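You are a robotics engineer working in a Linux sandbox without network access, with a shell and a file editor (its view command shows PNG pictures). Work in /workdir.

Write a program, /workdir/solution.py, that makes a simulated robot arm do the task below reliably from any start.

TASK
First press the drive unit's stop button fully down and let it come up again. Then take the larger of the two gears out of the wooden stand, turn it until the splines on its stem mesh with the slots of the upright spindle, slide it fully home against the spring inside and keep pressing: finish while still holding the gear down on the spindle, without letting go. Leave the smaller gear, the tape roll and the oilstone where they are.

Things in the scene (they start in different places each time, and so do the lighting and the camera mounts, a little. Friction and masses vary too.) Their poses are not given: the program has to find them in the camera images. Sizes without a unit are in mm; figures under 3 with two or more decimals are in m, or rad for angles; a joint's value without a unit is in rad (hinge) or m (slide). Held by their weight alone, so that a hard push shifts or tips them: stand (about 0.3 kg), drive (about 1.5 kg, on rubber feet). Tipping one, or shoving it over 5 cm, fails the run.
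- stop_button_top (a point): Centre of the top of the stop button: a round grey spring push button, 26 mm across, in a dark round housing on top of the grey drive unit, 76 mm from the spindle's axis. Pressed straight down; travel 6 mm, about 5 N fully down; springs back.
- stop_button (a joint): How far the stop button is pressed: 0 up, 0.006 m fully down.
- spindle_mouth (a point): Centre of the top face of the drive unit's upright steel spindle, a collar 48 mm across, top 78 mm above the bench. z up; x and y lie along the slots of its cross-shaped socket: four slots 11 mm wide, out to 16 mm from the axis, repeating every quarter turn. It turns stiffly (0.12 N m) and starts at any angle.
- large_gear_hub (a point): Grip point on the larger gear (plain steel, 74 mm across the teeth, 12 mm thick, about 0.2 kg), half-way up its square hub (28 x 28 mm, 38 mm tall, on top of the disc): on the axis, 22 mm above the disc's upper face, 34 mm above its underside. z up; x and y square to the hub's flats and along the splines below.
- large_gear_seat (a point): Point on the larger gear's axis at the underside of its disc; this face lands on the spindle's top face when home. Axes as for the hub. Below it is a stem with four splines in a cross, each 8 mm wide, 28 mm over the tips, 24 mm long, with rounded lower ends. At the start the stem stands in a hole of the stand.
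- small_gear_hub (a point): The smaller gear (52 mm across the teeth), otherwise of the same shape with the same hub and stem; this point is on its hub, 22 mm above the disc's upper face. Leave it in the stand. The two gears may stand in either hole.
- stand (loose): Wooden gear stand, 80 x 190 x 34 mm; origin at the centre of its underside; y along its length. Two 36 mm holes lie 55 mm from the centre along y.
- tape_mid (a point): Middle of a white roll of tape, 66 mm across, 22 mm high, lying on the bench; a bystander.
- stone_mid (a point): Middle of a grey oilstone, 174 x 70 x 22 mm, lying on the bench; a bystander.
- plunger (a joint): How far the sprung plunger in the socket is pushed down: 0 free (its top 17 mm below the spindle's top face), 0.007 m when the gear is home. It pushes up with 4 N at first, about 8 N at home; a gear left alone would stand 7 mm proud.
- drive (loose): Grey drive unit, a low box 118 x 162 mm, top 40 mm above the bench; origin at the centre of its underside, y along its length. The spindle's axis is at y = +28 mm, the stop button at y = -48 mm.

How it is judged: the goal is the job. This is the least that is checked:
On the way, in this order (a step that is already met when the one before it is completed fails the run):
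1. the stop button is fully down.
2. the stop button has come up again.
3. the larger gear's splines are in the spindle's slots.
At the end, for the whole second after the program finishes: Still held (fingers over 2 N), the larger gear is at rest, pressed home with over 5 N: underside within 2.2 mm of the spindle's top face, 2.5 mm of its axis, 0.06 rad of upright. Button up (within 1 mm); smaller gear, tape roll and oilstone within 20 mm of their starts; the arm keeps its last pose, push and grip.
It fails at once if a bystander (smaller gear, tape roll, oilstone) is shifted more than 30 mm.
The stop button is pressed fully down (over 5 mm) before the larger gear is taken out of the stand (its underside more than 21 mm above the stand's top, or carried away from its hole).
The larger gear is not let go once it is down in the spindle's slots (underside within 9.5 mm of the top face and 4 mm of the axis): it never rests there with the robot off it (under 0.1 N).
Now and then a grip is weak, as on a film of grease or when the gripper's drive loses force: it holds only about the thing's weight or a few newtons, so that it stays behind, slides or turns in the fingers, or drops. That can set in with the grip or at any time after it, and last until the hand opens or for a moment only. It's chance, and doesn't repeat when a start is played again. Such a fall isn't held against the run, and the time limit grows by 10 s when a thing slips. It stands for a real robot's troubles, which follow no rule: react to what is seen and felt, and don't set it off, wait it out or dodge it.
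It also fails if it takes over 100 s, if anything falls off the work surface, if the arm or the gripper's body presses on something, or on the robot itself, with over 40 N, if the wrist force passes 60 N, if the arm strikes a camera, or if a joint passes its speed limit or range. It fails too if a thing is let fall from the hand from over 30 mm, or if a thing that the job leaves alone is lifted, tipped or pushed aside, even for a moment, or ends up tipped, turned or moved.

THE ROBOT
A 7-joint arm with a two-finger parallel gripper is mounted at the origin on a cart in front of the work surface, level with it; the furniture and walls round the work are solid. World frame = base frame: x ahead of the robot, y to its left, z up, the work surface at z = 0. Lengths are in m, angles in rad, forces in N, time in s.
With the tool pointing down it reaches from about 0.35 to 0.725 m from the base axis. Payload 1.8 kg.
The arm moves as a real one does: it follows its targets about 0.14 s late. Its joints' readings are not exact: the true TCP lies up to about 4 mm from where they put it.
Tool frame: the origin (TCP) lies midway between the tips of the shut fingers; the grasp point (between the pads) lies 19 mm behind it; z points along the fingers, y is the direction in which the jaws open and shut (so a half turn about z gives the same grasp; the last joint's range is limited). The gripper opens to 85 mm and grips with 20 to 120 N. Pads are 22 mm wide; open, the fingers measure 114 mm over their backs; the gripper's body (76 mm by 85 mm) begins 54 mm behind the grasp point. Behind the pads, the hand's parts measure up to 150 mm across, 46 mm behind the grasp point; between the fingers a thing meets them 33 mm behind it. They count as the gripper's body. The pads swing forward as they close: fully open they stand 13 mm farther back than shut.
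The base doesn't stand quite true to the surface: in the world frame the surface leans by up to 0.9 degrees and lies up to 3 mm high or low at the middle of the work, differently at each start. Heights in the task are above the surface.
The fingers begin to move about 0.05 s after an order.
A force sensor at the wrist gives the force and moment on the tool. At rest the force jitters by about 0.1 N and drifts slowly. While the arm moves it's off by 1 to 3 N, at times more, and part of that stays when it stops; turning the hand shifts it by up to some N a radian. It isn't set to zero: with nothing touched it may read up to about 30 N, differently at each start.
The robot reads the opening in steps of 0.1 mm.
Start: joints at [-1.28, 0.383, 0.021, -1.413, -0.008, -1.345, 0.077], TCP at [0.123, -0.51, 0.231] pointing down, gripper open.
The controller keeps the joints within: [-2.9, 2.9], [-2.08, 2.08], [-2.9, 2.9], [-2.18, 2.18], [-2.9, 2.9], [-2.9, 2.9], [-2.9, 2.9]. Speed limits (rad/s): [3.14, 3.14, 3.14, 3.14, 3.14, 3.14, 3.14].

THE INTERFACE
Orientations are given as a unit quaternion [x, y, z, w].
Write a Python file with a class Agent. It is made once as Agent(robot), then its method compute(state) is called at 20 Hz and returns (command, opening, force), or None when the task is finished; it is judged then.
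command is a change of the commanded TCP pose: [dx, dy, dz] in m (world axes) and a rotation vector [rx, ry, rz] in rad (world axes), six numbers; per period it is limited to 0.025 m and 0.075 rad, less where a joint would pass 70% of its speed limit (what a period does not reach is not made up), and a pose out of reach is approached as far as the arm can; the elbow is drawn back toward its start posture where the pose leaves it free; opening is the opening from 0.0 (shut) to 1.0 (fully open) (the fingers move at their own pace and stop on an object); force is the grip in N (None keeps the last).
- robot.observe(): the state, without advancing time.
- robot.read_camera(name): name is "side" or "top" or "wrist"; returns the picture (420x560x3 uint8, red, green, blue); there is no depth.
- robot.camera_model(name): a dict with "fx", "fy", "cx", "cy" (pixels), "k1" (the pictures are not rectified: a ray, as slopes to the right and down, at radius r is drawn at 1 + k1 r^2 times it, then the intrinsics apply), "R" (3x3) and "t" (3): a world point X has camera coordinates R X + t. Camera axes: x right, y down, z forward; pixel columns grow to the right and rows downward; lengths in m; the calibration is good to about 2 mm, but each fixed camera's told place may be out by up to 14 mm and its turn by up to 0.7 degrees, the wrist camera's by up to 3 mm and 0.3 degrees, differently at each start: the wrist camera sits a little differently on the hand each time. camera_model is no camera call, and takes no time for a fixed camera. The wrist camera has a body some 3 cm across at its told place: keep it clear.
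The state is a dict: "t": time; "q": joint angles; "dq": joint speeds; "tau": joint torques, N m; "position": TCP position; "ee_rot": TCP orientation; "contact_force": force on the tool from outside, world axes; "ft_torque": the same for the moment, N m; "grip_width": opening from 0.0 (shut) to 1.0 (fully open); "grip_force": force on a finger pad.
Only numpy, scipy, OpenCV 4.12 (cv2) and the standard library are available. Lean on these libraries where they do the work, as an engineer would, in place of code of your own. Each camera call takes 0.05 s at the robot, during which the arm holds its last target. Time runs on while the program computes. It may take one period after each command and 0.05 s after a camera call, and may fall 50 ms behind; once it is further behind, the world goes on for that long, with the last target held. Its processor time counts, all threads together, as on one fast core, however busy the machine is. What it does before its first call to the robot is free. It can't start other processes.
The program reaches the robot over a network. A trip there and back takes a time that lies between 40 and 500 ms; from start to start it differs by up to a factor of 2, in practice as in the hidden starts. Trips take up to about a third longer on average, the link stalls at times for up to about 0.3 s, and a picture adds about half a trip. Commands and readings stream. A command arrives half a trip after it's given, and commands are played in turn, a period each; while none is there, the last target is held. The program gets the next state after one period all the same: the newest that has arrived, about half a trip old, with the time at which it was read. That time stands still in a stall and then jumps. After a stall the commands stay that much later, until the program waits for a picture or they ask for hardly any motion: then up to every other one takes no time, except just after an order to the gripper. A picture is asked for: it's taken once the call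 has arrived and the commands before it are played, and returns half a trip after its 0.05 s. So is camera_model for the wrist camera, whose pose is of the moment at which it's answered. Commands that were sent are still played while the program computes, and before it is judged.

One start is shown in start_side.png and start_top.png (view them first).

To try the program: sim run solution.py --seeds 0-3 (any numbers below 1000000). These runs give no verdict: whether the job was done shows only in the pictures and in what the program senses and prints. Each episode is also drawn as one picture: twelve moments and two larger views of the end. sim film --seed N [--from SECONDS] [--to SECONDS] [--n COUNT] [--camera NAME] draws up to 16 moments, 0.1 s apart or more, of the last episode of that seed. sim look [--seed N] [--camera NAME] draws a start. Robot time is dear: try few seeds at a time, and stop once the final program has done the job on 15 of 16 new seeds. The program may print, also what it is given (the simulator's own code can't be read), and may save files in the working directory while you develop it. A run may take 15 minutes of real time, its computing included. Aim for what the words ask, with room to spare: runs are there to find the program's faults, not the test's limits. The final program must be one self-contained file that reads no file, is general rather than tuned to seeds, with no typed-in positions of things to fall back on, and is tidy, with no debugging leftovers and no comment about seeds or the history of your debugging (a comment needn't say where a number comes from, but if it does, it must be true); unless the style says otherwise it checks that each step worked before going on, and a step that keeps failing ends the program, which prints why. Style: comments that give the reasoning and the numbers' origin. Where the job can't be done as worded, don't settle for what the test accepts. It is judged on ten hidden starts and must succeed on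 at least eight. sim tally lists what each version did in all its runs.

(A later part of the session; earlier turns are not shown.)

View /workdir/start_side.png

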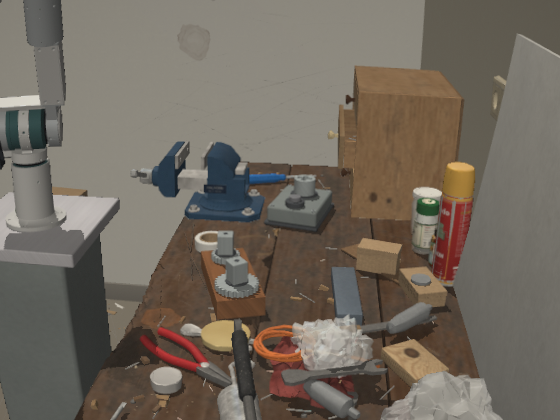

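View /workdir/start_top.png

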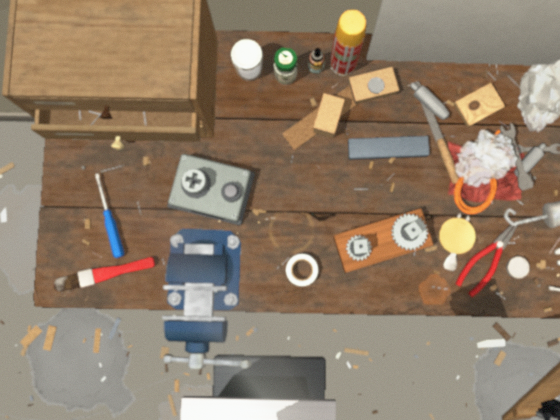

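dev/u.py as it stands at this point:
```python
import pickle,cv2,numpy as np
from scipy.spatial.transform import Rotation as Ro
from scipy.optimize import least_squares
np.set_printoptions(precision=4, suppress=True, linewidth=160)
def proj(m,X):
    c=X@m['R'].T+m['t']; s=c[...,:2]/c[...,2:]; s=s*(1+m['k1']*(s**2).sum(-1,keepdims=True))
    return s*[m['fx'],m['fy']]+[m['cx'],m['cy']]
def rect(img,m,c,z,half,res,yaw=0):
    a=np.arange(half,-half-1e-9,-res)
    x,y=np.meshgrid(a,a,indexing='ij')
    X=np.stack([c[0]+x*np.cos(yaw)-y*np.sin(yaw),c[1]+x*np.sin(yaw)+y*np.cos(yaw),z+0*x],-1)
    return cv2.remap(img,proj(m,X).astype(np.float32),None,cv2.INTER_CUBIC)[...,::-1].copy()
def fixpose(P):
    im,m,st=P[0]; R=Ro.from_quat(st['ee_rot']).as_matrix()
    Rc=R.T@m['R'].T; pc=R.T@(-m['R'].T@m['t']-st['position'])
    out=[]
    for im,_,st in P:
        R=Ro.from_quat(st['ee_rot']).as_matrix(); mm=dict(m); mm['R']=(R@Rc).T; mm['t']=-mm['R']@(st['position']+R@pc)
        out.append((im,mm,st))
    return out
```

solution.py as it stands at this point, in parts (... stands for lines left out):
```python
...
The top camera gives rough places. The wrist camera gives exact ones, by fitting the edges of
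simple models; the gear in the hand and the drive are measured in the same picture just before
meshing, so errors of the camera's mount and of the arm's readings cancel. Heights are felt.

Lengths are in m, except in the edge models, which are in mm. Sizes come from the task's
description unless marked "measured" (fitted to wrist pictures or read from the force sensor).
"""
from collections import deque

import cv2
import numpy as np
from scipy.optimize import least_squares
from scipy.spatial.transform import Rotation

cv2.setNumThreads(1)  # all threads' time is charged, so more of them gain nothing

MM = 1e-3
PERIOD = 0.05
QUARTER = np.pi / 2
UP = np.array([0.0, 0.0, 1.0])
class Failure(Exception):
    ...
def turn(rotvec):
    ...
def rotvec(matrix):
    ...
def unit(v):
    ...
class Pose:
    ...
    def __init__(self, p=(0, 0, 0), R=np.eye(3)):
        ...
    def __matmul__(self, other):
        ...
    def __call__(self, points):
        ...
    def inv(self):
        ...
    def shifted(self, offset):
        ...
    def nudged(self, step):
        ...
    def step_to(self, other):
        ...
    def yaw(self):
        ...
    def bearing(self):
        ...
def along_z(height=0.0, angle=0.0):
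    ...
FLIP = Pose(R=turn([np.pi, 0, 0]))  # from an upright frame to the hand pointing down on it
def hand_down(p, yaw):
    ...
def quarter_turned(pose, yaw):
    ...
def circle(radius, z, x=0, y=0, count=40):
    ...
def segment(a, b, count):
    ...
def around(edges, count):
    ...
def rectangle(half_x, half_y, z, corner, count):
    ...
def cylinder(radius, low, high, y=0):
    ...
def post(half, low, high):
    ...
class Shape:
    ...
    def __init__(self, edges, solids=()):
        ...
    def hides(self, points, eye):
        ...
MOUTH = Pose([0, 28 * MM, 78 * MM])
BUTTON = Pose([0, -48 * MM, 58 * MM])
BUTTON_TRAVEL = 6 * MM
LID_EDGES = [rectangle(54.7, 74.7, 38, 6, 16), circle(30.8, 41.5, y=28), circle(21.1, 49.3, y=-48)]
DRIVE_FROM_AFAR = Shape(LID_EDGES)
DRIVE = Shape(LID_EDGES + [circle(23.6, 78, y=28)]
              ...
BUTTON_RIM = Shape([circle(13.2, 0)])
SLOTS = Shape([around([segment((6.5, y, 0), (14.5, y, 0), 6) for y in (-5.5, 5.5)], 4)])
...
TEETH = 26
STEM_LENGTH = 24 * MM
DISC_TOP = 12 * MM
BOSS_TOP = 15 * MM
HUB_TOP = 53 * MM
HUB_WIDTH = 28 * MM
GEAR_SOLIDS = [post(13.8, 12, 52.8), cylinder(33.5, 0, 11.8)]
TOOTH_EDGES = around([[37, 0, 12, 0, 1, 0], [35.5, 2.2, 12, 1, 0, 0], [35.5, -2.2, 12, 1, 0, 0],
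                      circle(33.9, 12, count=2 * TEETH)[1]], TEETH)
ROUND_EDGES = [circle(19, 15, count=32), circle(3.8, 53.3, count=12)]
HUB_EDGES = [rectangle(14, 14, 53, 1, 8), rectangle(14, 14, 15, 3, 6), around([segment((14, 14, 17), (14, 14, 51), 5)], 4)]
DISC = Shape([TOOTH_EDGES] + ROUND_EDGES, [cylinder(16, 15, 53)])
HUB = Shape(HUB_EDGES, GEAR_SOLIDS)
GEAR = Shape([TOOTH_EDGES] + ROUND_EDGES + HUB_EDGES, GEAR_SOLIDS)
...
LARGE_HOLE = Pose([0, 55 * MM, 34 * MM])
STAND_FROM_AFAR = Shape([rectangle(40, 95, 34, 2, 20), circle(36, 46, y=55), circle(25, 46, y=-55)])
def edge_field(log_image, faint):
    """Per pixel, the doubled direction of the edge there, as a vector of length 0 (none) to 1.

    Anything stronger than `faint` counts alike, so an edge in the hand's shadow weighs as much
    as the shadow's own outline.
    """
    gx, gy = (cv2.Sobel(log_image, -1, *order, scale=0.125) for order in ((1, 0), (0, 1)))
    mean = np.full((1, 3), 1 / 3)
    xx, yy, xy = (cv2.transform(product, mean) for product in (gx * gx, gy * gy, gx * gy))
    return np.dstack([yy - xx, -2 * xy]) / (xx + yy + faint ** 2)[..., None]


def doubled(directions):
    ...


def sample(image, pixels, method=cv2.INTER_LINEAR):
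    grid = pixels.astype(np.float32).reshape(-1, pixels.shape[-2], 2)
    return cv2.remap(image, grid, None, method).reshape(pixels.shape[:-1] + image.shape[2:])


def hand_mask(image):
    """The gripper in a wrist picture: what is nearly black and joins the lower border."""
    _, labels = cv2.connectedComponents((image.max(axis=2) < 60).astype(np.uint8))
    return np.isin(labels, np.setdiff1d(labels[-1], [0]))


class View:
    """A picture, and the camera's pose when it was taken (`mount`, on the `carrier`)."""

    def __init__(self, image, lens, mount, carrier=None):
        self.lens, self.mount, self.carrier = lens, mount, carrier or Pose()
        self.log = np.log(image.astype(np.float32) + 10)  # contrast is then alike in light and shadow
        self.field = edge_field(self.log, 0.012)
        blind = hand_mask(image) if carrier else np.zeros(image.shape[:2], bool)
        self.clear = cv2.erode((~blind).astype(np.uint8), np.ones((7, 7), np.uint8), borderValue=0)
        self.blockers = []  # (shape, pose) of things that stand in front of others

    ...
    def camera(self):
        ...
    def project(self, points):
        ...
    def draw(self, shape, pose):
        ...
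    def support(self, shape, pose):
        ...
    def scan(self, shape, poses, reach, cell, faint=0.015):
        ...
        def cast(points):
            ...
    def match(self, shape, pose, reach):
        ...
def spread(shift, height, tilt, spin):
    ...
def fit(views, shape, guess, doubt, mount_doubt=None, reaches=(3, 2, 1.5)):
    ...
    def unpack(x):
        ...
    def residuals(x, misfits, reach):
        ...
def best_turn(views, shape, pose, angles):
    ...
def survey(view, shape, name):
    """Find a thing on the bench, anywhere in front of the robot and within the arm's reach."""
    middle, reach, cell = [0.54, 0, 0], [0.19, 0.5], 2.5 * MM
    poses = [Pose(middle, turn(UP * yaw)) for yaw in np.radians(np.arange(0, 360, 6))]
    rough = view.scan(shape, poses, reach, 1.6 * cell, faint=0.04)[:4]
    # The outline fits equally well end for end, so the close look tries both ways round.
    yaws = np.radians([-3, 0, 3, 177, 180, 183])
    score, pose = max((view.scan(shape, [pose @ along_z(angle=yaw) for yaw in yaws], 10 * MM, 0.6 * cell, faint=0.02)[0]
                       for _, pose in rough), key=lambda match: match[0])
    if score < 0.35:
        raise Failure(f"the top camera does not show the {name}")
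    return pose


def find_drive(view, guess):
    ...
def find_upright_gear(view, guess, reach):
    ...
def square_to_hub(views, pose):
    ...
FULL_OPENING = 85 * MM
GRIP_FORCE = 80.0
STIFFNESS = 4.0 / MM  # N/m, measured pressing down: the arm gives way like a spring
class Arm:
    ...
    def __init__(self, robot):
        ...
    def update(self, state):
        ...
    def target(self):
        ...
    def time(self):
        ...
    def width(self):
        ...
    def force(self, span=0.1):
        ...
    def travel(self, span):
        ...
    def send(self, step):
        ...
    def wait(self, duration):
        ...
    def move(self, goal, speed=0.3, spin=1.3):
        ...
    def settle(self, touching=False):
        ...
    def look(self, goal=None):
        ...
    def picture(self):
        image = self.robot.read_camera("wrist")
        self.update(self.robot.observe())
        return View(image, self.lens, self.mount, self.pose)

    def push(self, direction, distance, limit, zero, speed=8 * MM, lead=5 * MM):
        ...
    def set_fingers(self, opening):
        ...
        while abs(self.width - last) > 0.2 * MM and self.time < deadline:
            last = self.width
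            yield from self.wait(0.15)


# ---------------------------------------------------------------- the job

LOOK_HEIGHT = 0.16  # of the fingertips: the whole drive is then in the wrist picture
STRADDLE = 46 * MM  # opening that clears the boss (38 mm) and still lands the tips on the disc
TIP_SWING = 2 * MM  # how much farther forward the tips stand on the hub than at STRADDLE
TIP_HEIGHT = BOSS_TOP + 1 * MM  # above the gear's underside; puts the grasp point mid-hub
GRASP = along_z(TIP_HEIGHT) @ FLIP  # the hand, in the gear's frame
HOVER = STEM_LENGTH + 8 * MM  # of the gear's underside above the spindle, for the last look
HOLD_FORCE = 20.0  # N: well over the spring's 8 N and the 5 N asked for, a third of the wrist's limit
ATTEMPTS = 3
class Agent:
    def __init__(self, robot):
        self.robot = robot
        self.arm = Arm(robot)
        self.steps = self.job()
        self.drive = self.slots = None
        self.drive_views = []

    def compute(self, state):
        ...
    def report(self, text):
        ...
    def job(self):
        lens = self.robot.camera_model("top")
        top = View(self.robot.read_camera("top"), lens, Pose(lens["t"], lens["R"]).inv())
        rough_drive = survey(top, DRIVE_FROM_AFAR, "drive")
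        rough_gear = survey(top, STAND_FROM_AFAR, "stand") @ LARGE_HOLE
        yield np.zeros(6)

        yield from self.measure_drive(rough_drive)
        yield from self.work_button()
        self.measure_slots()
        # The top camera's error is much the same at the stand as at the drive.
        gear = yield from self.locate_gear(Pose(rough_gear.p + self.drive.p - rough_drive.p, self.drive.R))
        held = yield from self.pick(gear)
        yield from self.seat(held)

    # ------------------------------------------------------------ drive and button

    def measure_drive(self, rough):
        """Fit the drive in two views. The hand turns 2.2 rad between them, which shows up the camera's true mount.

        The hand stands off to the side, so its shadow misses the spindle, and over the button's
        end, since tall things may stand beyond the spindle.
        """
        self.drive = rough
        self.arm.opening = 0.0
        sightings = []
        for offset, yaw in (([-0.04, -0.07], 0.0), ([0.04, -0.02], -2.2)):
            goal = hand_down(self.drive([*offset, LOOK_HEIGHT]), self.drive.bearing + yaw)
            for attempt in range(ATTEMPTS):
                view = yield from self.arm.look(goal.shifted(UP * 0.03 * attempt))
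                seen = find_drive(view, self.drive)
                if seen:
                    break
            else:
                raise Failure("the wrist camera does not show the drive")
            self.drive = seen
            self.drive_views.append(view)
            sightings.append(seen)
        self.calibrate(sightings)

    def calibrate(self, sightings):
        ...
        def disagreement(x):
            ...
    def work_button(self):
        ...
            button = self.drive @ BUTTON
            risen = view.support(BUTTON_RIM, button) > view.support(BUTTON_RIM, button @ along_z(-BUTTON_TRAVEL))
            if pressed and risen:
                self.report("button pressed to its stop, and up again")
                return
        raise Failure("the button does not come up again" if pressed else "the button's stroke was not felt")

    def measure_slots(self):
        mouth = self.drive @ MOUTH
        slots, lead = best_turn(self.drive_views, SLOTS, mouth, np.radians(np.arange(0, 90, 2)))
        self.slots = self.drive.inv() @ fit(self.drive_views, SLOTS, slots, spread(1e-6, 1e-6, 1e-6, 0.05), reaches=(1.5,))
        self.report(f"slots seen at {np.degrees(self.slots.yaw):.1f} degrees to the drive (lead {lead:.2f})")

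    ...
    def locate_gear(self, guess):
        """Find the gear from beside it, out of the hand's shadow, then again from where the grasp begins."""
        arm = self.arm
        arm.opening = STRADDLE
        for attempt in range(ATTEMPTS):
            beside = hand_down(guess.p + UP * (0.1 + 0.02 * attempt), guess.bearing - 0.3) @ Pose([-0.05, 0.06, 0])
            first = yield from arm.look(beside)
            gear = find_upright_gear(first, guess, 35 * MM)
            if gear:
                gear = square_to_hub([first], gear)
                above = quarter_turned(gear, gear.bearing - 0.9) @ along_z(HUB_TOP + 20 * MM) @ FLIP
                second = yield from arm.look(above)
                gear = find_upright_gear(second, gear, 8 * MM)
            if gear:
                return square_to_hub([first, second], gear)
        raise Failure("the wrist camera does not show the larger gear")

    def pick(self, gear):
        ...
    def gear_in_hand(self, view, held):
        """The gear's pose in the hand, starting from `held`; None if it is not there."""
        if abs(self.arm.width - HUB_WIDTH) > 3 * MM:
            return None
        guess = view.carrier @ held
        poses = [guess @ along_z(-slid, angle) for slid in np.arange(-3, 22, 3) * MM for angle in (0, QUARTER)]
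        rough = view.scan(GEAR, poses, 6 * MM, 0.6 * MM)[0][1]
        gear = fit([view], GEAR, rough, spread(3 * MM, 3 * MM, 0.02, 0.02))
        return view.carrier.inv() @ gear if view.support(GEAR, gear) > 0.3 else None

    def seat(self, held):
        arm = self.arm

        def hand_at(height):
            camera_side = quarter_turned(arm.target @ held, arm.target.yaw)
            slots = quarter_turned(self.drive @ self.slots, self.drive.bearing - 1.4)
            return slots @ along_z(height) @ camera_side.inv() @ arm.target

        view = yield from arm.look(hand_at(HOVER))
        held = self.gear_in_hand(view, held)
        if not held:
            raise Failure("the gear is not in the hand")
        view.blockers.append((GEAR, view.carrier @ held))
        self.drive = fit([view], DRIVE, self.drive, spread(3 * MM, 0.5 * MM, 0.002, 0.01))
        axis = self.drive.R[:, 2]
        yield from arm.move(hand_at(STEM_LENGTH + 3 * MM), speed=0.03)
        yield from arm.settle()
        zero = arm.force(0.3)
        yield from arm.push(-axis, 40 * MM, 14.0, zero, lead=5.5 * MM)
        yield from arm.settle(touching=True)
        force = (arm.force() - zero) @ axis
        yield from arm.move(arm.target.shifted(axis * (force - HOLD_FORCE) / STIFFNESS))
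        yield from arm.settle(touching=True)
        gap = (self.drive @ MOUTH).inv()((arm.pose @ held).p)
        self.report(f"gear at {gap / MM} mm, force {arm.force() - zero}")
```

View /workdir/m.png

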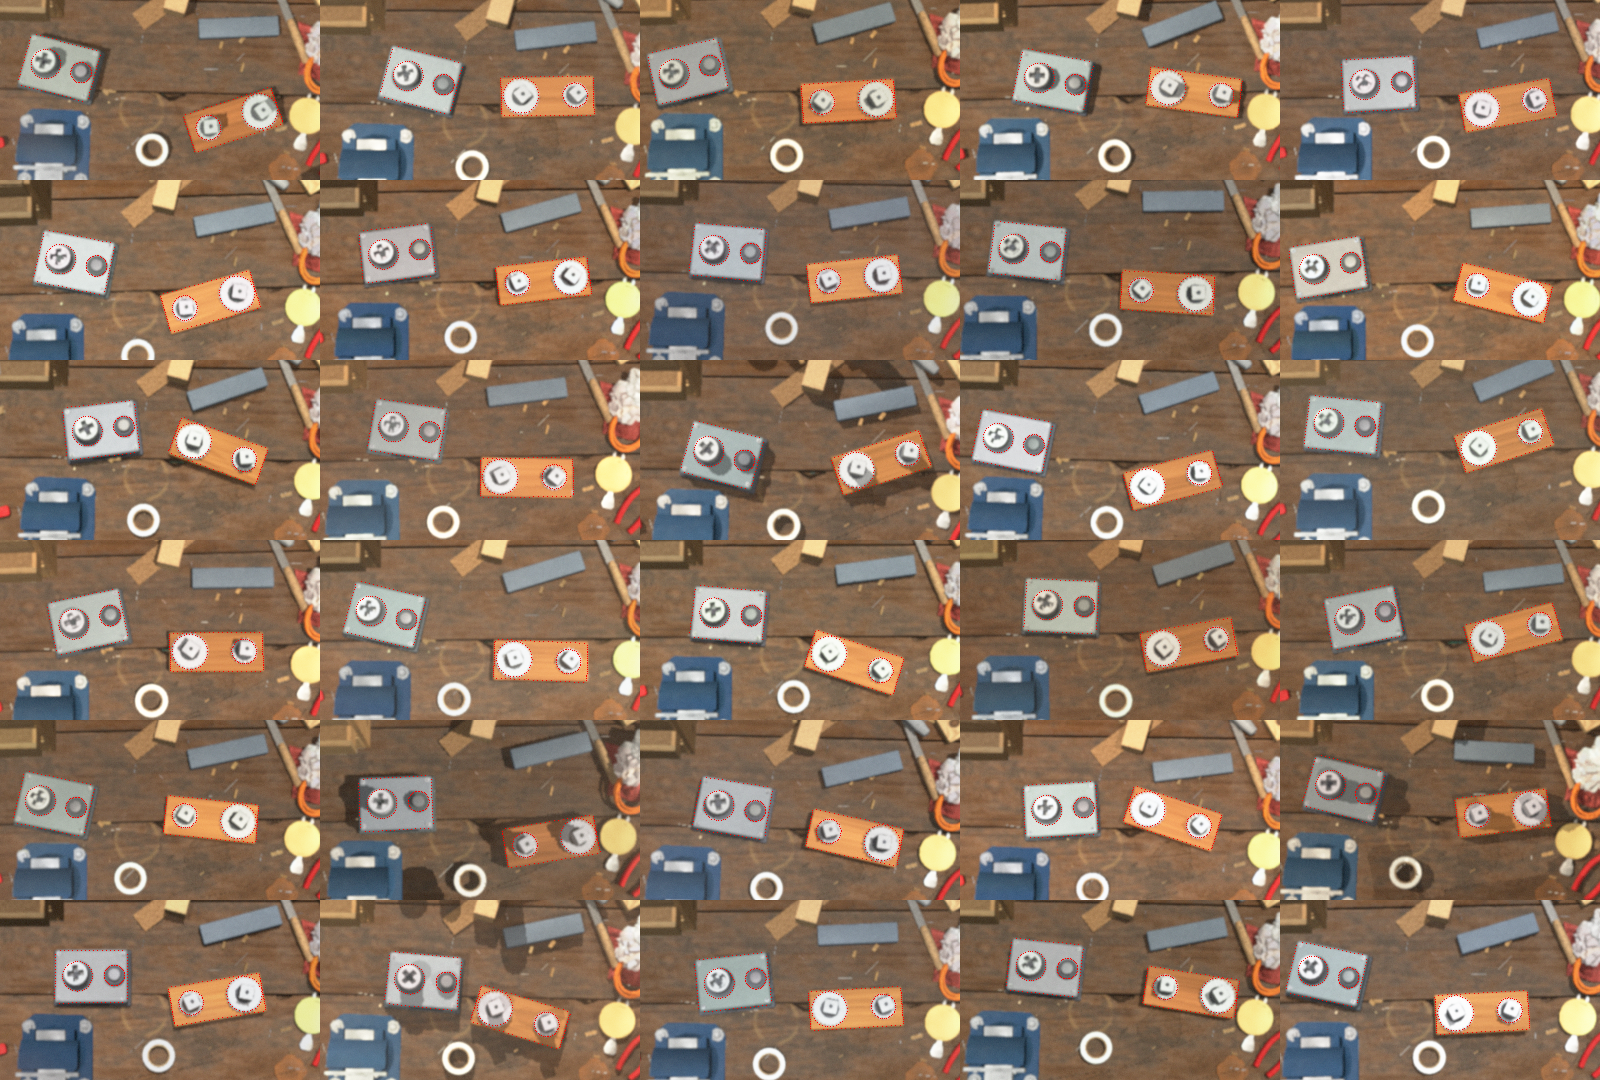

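```bash
cd /workdir; cat > dev/r6.py <<'E'
from u import *
d,st=pickle.load(open('data/p0.pkl','rb'))
for n,a,b in [('chest top corner',(296,171),(1363,125)),('drawer corner',(294,219),(1341,180)),('knob',(176,243),(1320,190)),('chest foot',(322,226),(1362,308)),('vise jaw',(345,408),(1150,228)),('spindle',(353,290),(1290,275))]:
    r=least_squares(lambda X:np.r_[proj(d['top'][1],X)-np.array(a)/1.5,proj(d['side'][1],X)-(np.array(b)-[840,0])/1.5],[.6,.1,.1]); print(n,r.x,r.fun)
P,L=pickle.load(open('data/p1.pkl','rb')); P=fixpose(P)
for n,obs in [('foot',[(5,(212,57)),(8,(172,236))]),('drawer top corner',[(5,(106,85)),(6,(112,52))])]:
    r=least_squares(lambda X:np.concatenate([proj(P[i][1],X)-a for i,a in obs]),[.6,.1,.1]); print(n,r.x,r.fun)
E
python3 dev/r6.py; sim look --seed 20 --camera wrist;  sim look --seed 20 --camera side
```

```text
chest top corner [0.6994 0.1041 0.29  ] [-0.0043  1.9077  2.3053 -0.6544]
drawer corner [0.6658 0.1188 0.2052] [ 0.0179  0.6938  0.8071 -0.1975]
knob [0.6446 0.2771 0.1501] [ 0.1103  2.7407  3.4065 -0.7774]
chest foot [0.6997 0.1098 0.0102] [ 0.0456  1.4667  1.5278 -0.3496]
vise jaw [0.4199 0.0564 0.1565] [ 1.7175 11.0524 12.8462 -1.2335]
spindle [0.5947 0.0579 0.0821] [ 0.1707  2.3403  2.4864 -0.4629]
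foot [0.6775 0.0923 0.1059] [-4.9006  9.1693 -6.3139 -5.5822]
drawer top corner [ 1.3305  2.3845 -4.3463] [  4.2869 -16.1704  -4.2255  15.9305]
picture: /workdir/pics/look_32.png
picture: /workdir/pics/look_33.png
```

```bash
cd /workdir; for s in $(seq 29 58); do sim look --seed $s --camera top >/dev/null; done; cat > dev/t2.py <<'E'
import sys,pickle,glob,time; sys.path.insert(0,'/workdir')
from solution import *
np.set_printoptions(precision=3, suppress=True, linewidth=170)
d,st=pickle.load(open('data/p0.pkl','rb')); ref,lens=d['top']
sift=cv2.SIFT_create(contrastThreshold=0.015); g=lambda i:cv2.equalizeHist(cv2.cvtColor(i,cv2.COLOR_RGB2GRAY))
k0,d0=sift.detectAndCompute(g(ref),None); R=[];O=[]
for f in sys.argv[1:]:
    im=cv2.imread(f)[...,::-1].copy()
    k,dd=sift.detectAndCompute(g(im),None)
    m=[a for a,b in cv2.BFMatcher().knnMatch(dd,d0,k=2) if a.distance<.8*b.distance]
    H,inl=cv2.findHomography(np.array([k[a.queryIdx].pt for a in m]),np.array([k0[a.trainIdx].pt for a in m]),cv2.RANSAC,1.5)
    w=cv2.warpPerspective(im,H,(560,420),borderMode=cv2.BORDER_REPLICATE); v=View(w,lens,Pose(lens['t'],lens['R']).inv())
    p=survey(v,DRIVE_FROM_AFAR,''); s=survey(v,STAND_FROM_AFAR,'')
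    R.append(np.r_[(p@MOUTH).p[:2],p.yaw,s.p[:2],inl.sum()]); O.append(w)
R=np.array(R); print(R[np.argsort(-R[:,0])][:15]); print(R.min(0),R.max(0))
cv2.imwrite('m.png',cv2.resize(np.mean(O,0).astype(np.uint8)[...,::-1],None,fx=2.5,fy=2.5))
E
python3 dev/t2.py start_top.png pics/look_{1..6}.png pics/look_{9..31}.png pics/look_{34..63}.png
```

View /workdir/m.png

View /workdir/pics/look_32.png

```text
[[  0.614   0.052  -0.209   0.498  -0.222 650.   ]
 [  0.613   0.088  -0.209   0.516  -0.213 542.   ]
 [  0.611   0.065  -0.157   0.503  -0.213 603.   ]
 [  0.61    0.135  -0.262   0.513  -0.208 540.   ]
 [  0.609   0.129  -0.157   0.563  -0.228 621.   ]
 [  0.607   0.11   -0.262   0.56   -0.238 641.   ]
 [  0.607   0.036  -0.052   0.491  -0.267 438.   ]
 [  0.606   0.119  -0.209   0.513  -0.256 640.   ]
 [  0.606   0.083  -0.209   0.542  -0.223 841.   ]
 [  0.606   0.127  -0.262   0.498  -0.22  333.   ]
 [  0.605   0.048  -0.105   0.516  -0.24  670.   ]
 [  0.605   0.134  -0.157   0.545  -0.222 472.   ]
 [  0.604   0.12    0.157   0.515  -0.235 674.   ]
 [  0.604   0.096   0.105   0.543  -0.238 593.   ]
 [  0.604   0.037   0.052   0.494  -0.227 480.   ]]
[  0.571   0.029  -0.262   0.485  -0.27  333.   ] [   0.614    0.147    0.209    0.566   -0.2   1624.   ]
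```

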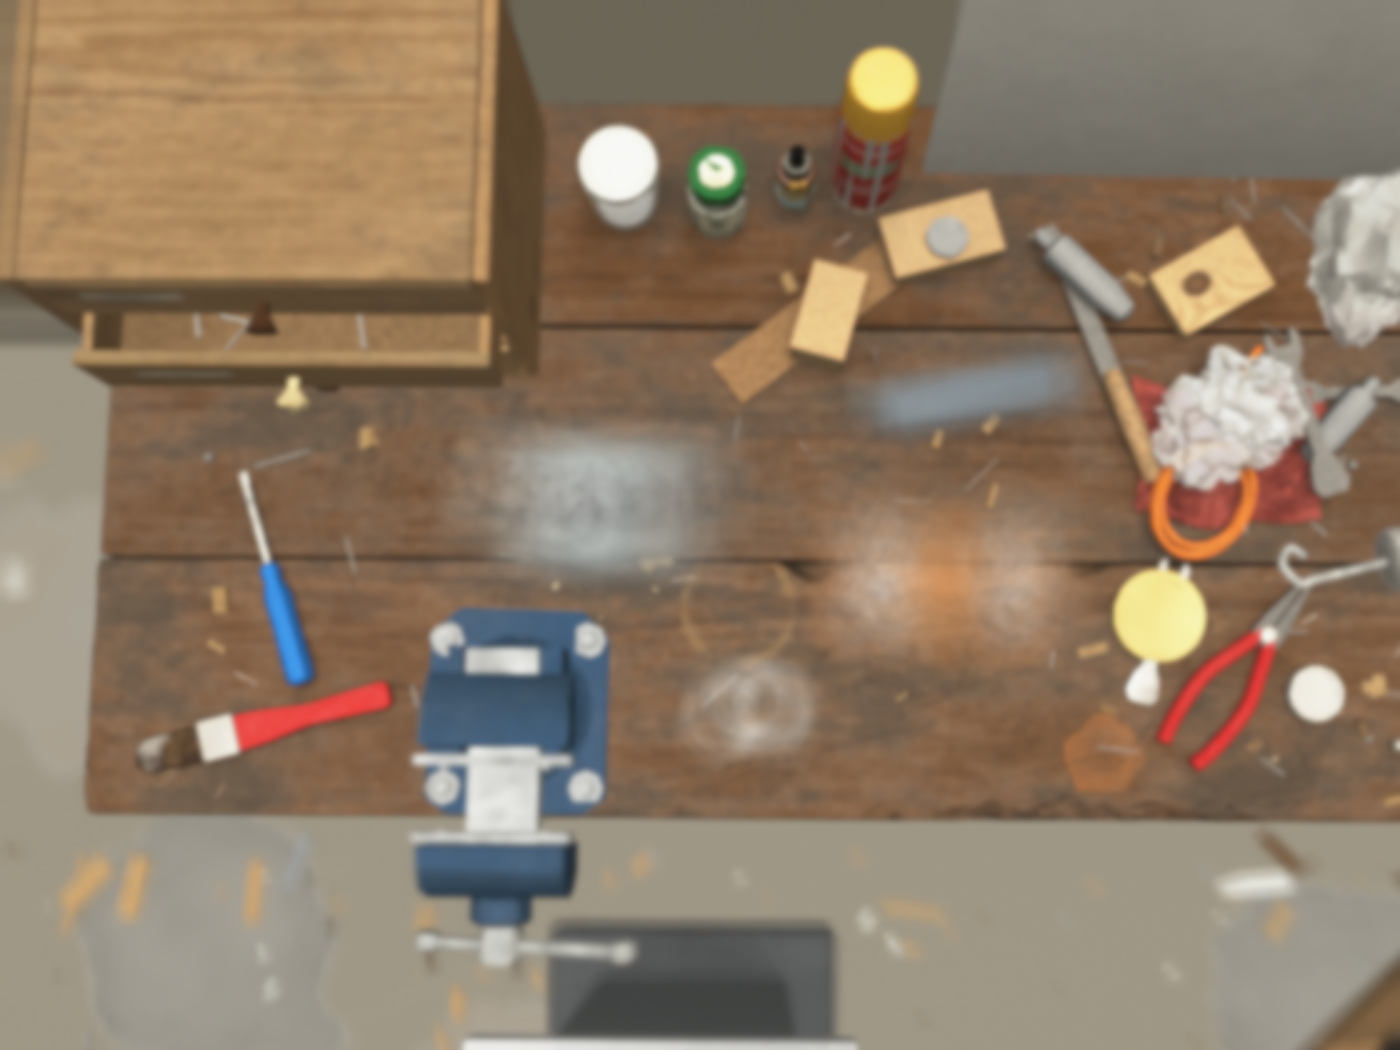

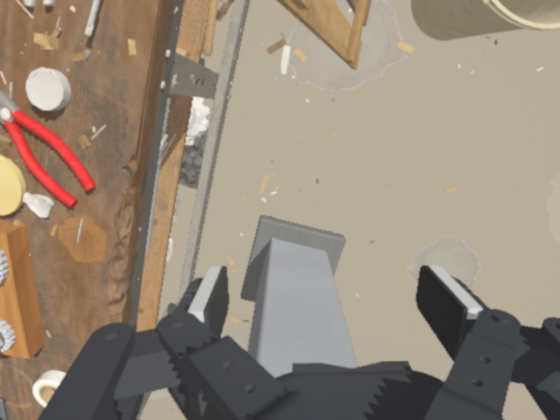

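```bash
cd /workdir; python3 - <<'E'
import sys; sys.path.insert(0,'dev')
from u import *
P,L=pickle.load(open('data/p1.pkl','rb')); P=fixpose(P)
P2,L=pickle.load(open('data/p2.pkl','rb')); P2=fixpose(P2)
O=[]
for im,m,_ in (P[5],P[7],P[8],P2[1]):
    o=cv2.resize(cv2.convertScaleAbs(im[...,::-1],alpha=1.5),None,fx=1.6,fy=1.6,interpolation=cv2.INTER_CUBIC)
    def ln(a,b,c):
        X=np.linspace(a,b,60); cc=X@m['R'].T+m['t']; ok=(cc[:,2]>0.02)&(np.abs(cc[:,:2]/cc[:,2:]).max(1)<1)
        for p in proj(m,X[ok]): cv2.circle(o,tuple((p*1.6).astype(int)),1,c,-1)
    ln([.70,.107,.005],[.70,.107,.29],(0,0,255)); ln([.70,.107,.005],[.70,.4,.005],(0,0,255)); ln([.70,.107,.005],[.9,.107,.005],(0,0,255))
    ln([.666,.119,.12],[.666,.119,.205],(0,255,0)); ln([.666,.119,.12],[.666,.4,.12],(0,255,0)); ln([.666,.119,.205],[.666,.4,.205],(0,255,0))
    O.append(o)
cv2.imwrite('m.png',np.vstack([np.hstack(O[:2]),np.hstack(O[2:])]))
E
```

View /workdir/m.png

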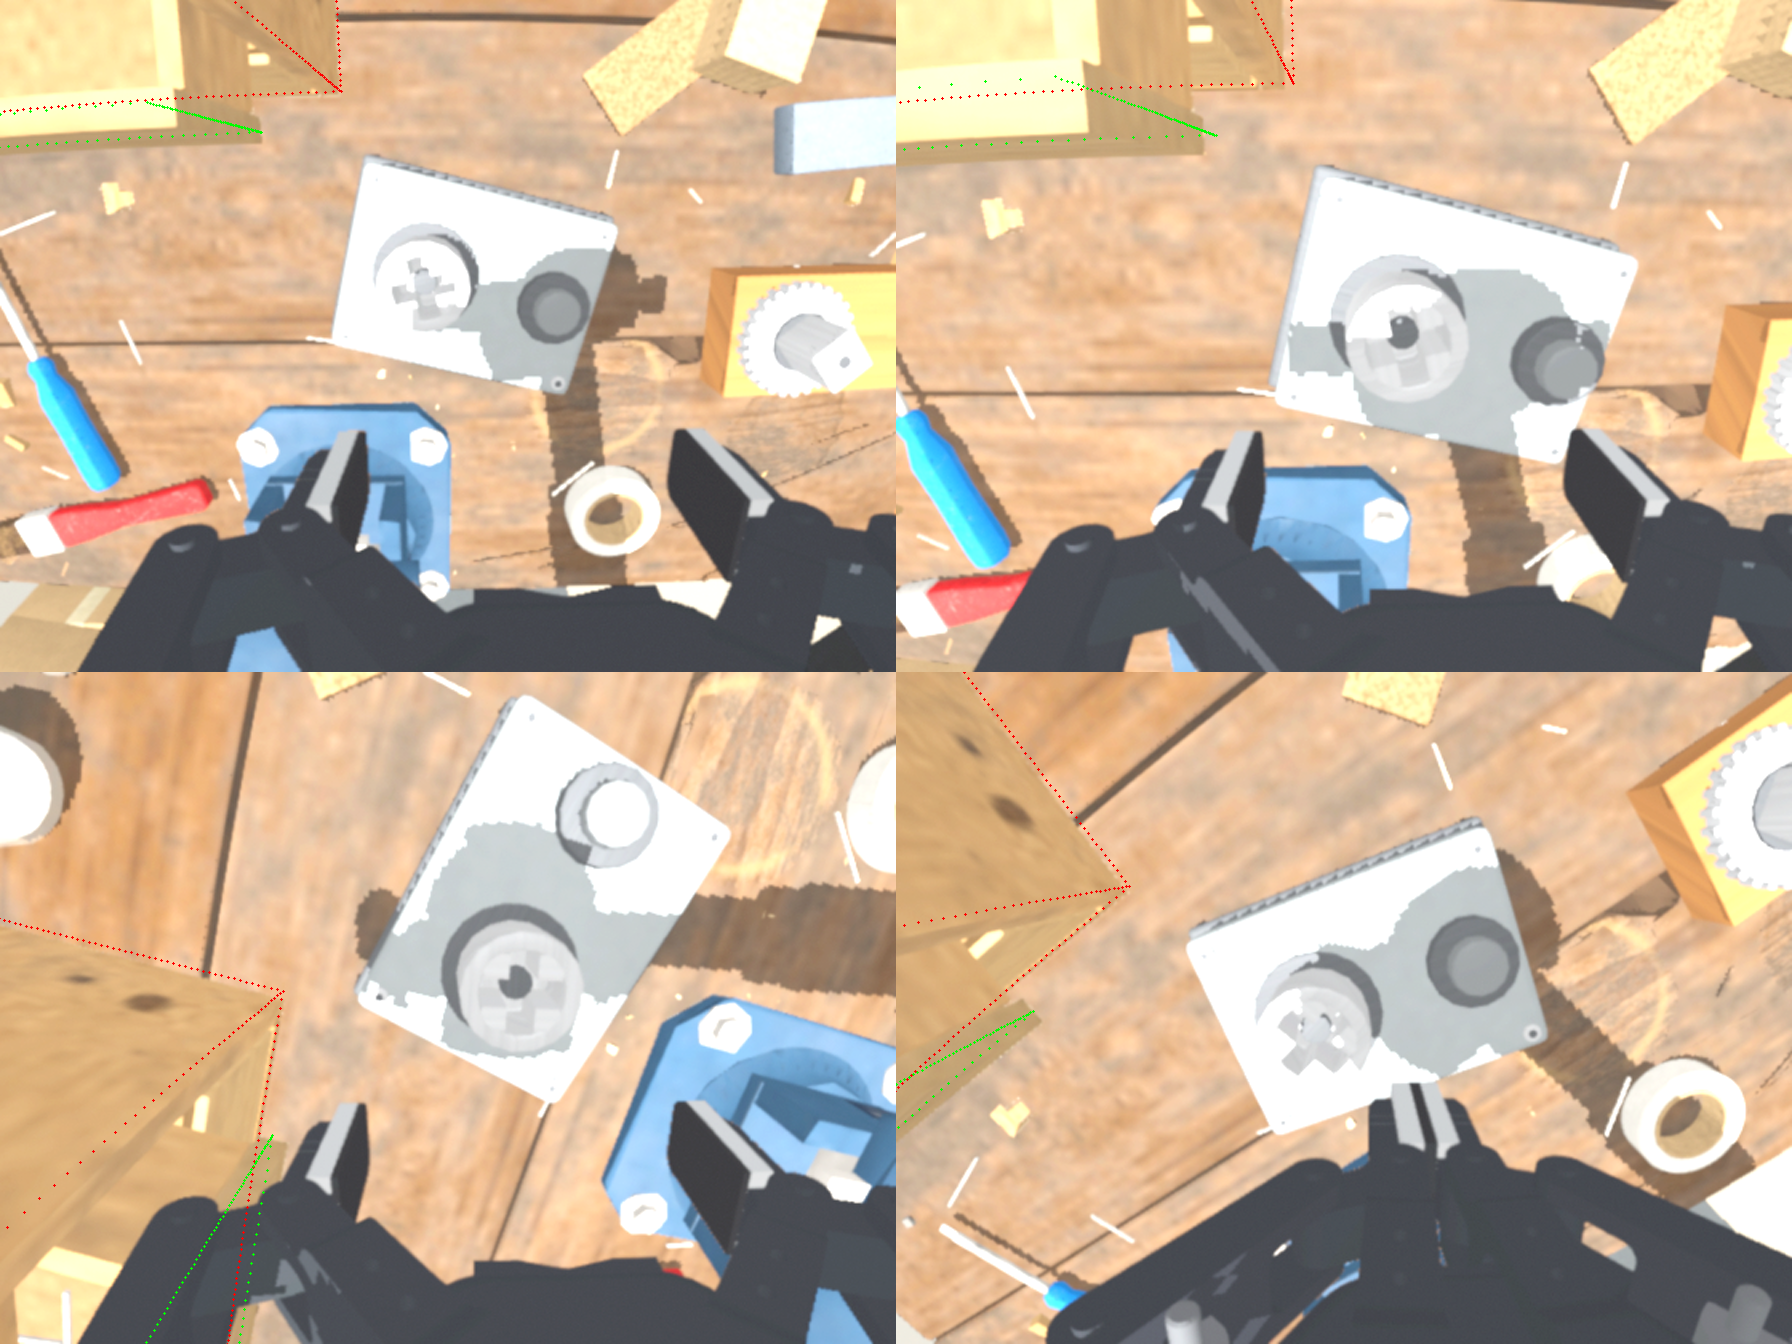

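```bash
cd /workdir; python3 - <<'E'
s=open('solution.py').read()
def rep(a,b,new,incl=False):
    global s
    i=s.index(a); j=s.index(b,i); s=s[:i]+new+s[j:]
rep('def hand_mask(image)','class View','''def hand_boxes(opening):
    """Corners of boxes, in the tool frame, that cover the pads, fingers, linkage and body."""
    gap = opening / MM / 2
    ranges = [(12, gap, gap + 9, -40, 0), (14, gap + 4, gap + 20, -55, -18), (20, gap, 60, -75, -48),
              (20, 0, 75, -110, -62), (38, 0, 43, -110, -73)]
    return [MM * np.array(list(product((-x, x), (side * inner, side * outer), (back, front))))
            for x, inner, outer, back, front in ranges for side in (-1, 1)]


''')
s=s.replace("from collections import deque\n","from collections import deque\nfrom itertools import product\n").replace("cv2.transform(product, mean) for product in","cv2.transform(square, mean) for square in")
rep('    def __init__(self, image, lens, mount','        self.blockers = []','''    def __init__(self, image, lens, mount, carrier=Pose(), opening=None):
        self.lens, self.mount, self.carrier = lens, mount, carrier
        self.log = np.log(image.astype(np.float32) + 10)  # contrast is then alike in light and shadow
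        self.field = edge_field(self.log, 0.012)
        clear = np.ones(image.shape[:2], np.uint8)
        for corners in [] if opening is None else hand_boxes(opening):
            cv2.fillConvexPoly(clear, cv2.convexHull(self.project(carrier(corners)).astype(np.int32)), 0)
        self.clear = cv2.erode(clear, np.ones((7, 7), np.uint8), borderValue=0)
''')
s=s.replace("View(image, self.lens, self.mount, self.pose)","View(image, self.lens, self.mount, self.pose, self.width)")
s=s.replace("if score < 0.35:","if score < 0.55:")
s=s.replace('''        yield from self.measure_drive(rough_drive)
        yield from self.work_button()
''','''        self.drive = rough_drive
        self.arm.opening = 0.0
        yield from self.view_drive([-0.04, -0.05, 0.16], 1.3)
        yield from self.work_button()
        self.calibrate()
''').replace("        self.drive_views = []\n","        self.drive_views, self.sightings = [], []\n")
rep('    def measure_drive','    def measure_slots','''    def view_drive(self, offset, yaw):
        """Fit the drive from a place beside it, where the hand's shadow misses the spindle."""
        for attempt in range(ATTEMPTS):
            view = yield from self.arm.look(hand_down(self.drive.p + offset + UP * 0.03 * attempt, yaw))
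            seen = find_drive(view, self.drive)
            if seen:
                self.drive = seen
                self.drive_views.append(view)
                self.sightings.append((view.carrier, view.camera.inv() @ seen))
                return view
        raise Failure("the wrist camera does not show the drive")

    def calibrate(self):
        """Correct the camera's mount so that the sightings of the drive agree, then refit on all edges.

        The hand has turned about 2 rad between the sightings, and the mount's error with it.
        """
        mount = self.arm.mount
        doubt = spread(2 * MM, 2 * MM, 0.003, 0.003)  # the told mount is out by up to 3 mm and 0.3 degrees

        def disagreement(x):
            drive, trial = self.drive.nudged(x[:6]), mount.nudged(x[6:] * doubt)
            gaps = [drive.step_to(hand @ trial @ seen) / spread(0.3 * MM, 0.5 * MM, 0.01, 0.002)
                    for hand, seen in self.sightings]
            return np.concatenate(gaps + [x[6:]])

        x = least_squares(disagreement, np.zeros(12), x_scale="jac").x
        better = mount.nudged(x[6:] * doubt)
        mount.p, mount.R = better.p, better.R
        self.drive = fit(self.drive_views, DRIVE, self.drive.nudged(x[:6]), spread(5 * MM, 5 * MM, 0.02, 0.02),
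                         doubt / 2, (2, 1.5))

    def work_button(self):
        """Press the button to its stop with the shut fingertips, and see that it comes up again."""
        arm = self.arm
        for _ in range(ATTEMPTS):
            button = self.drive @ BUTTON
            yield from arm.move(hand_down(button.p + UP * 50 * MM, BUTTON_YAW))
            # From here the camera looks down into the spindle, its closest view of the slots.
            self.drive_views.append((yield from arm.look(hand_down(button.p + UP * 10 * MM, BUTTON_YAW))))
            zero = arm.force(0.3)
            # Twice the button's 5 N can only come from a hard stop.
            stopped = yield from arm.push(-UP, 25 * MM, 10.0, zero)
            yield from arm.wait(0.2)
            # A spring felt on the way to the stop tells the button from anything else.
            stop = arm.pose.p[2]
            stroke = [force[2] - zero[2] for _, pose, force in arm.history if 0.5 * MM < pose.p[2] - stop < 4 * MM]
            pressed = stopped and stop < button.p[2] and len(stroke) > 0 and np.median(stroke) > 1.0
            self.report(f"DBG stop {(stop - button.p[2]) / MM:.1f} stroke {np.median(stroke):.1f}")
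            yield from arm.move(arm.target.shifted(UP * 55 * MM), speed=0.15)

            # Seen from the side, a button left down would be drawn 2 pixels or more from its place.
            view = yield from self.view_drive([-0.07, -0.08, 0.14], -0.6)
            button = self.drive @ BUTTON
            risen = view.support(BUTTON_RIM, button) > view.support(BUTTON_RIM, button @ along_z(-BUTTON_TRAVEL))
            self.report(f"DBG rim {np.array([view.support(BUTTON_RIM, button @ along_z(z * MM)) for z in range(2, -9, -2)])}")
            if pressed and risen:
                self.report("button pressed to its stop, and up again")
                return
        raise Failure("the button does not come up again" if pressed else "the button's stroke was not felt")

''')
s=s.replace("LOOK_HEIGHT = 0.16  # of the fingertips: the whole drive is then in the wrist picture\n",'''# A chest with an open drawer stands close beyond the spindle. The hand is widest along its jaws,
# so at the spindle these lie along the chest's front; at the button, past its corner, across it.
SPINDLE_YAW = 0.17
BUTTON_YAW = QUARTER
''')
s=s.replace("self.drive.bearing - 1.4)","SPINDLE_YAW)").replace("guess.bearing - 0.3)","guess.bearing)").replace("gear.bearing - 0.9)","gear.bearing + 0.2)")
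s=s.replace('''        return view.carrier.inv() @ gear if''','''        self.report(f"DBG in hand {(view.carrier.inv() @ gear).p / MM} {rotvec((view.carrier.inv() @ gear @ FLIP).R)} {view.support(GEAR, gear):.2f}")
        return view.carrier.inv() @ gear if''')
s=s.replace('''        self.drive = fit([view], DRIVE, self.drive, spread(3 * MM, 0.5 * MM, 0.002, 0.01))
''','''        old = self.drive
        self.drive = fit([view], DRIVE, self.drive, spread(3 * MM, 0.5 * MM, 0.002, 0.01))
        self.report(f"DBG drive moved {(old @ MOUTH).step_to(self.drive @ MOUTH) / MM} {view.support(DRIVE, self.drive):.2f} at {(self.drive @ MOUTH).p / MM}")
''')
open('solution.py','w').write(s)
E
cat > dev/go.sh <<'E'
#!/bin/bash
cd /workdir; cat solution.py dev/suffix.py $2 > dev/rec.py; sim run dev/rec.py --seeds $1
E
chmod +x dev/go.sh
cat > dev/t3.py <<'E'
import sys; sys.path[:0]=['/workdir','/workdir/dev']
from u import *
from solution import *
P,L=pickle.load(open('data/p1.pkl','rb')); m=P[0][1]
hp=lambda st:Pose(st['position'],Rotation.from_quat(st['ee_rot']).as_matrix())
mount=hp(P[0][2]).inv()@Pose(m['t'],m['R']).inv()
V=[View(im,m,mount,hp(st),st['grip_width']*.085) for im,_,st in P]
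import time
for i in (5,6,7,8,9,10):
    t=time.time(); d=find_drive(V[i],Pose([.6,.01,0],turn(UP*-.22))); print(i,d.p,V[i].support(DRIVE,d),time.time()-t,end=' ')
    s,l=best_turn([V[i]],SLOTS,d@MOUTH,np.radians(np.arange(0,90,2))); print(np.degrees(s.yaw),l,[round(V[i].support(BUTTON_RIM,d@BUTTON@along_z(z*MM)),2) for z in (2,0,-2,-6)])
for i in (1,2,3,4):
    t=time.time(); g=find_upright_gear(V[i],Pose([.57,-.16,.036]),.035); g=square_to_hub([V[i]],g); print(g.p,g.yaw,V[i].support(DISC,g),V[i].support(HUB,g),time.time()-t)
cv2.imwrite('m.png',np.hstack([P[i][0][...,::-1]//2+100*V[i].clear[...,None] for i in (9,10)]))
E
python3 dev/t3.py
```

View /workdir/m.png

```text
5 [0.5861 0.0299 0.0057] 0.9001929386871971 0.0666494369506836 11.630029675817553 0.6119737828442482 [0.94, 0.95, 0.93, 0.7]
6 [0.586  0.0298 0.0057] 0.8949453980907989 0.061806678771972656 11.535860574467419 0.7566710125752854 [0.83, 0.88, 0.76, 0.56]
7 [0.5855 0.0329 0.0057] 0.8395048625478558 0.06297087669372559 11.84706360813774 0.7335548581598359 [0.46, 0.51, 0.58, 0.49]
8 [0.586  0.0314 0.0064] 0.888380519951047 0.06103515625 11.679308776160777 0.6855309150448612 [0.62, 0.72, 0.71, 0.52]
9 [0.5892 0.0283 0.0047] 0.9030204506541838 0.06084632873535156 11.533663311456294 0.608318376281824 [0.7, 0.72, 0.75, 0.55]
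10 [0.5882 0.0281 0.0057] 0.9017837462386128 0.06134486198425293 11.571206822372517 0.6047556556289385 [0.69, 0.72, 0.79, 0.56]
[ 0.5539 -0.1694  0.0395] 2.2766020622403187 0.7935386448311357 0.3800502160769566 0.03907299041748047
[ 0.5503 -0.1761  0.0376] 2.2662510095856456 0.8017185232932167 0.5767562384375025 0.040154457092285156
[ 0.553  -0.1751  0.0394] 2.265838407741041 0.7648253278434596 0.5565794015178746 0.040827274322509766
[ 0.5525 -0.1791  0.0382] 2.260831695925604 0.8768724011889106 0.501531301313524 0.037775278091430664
```

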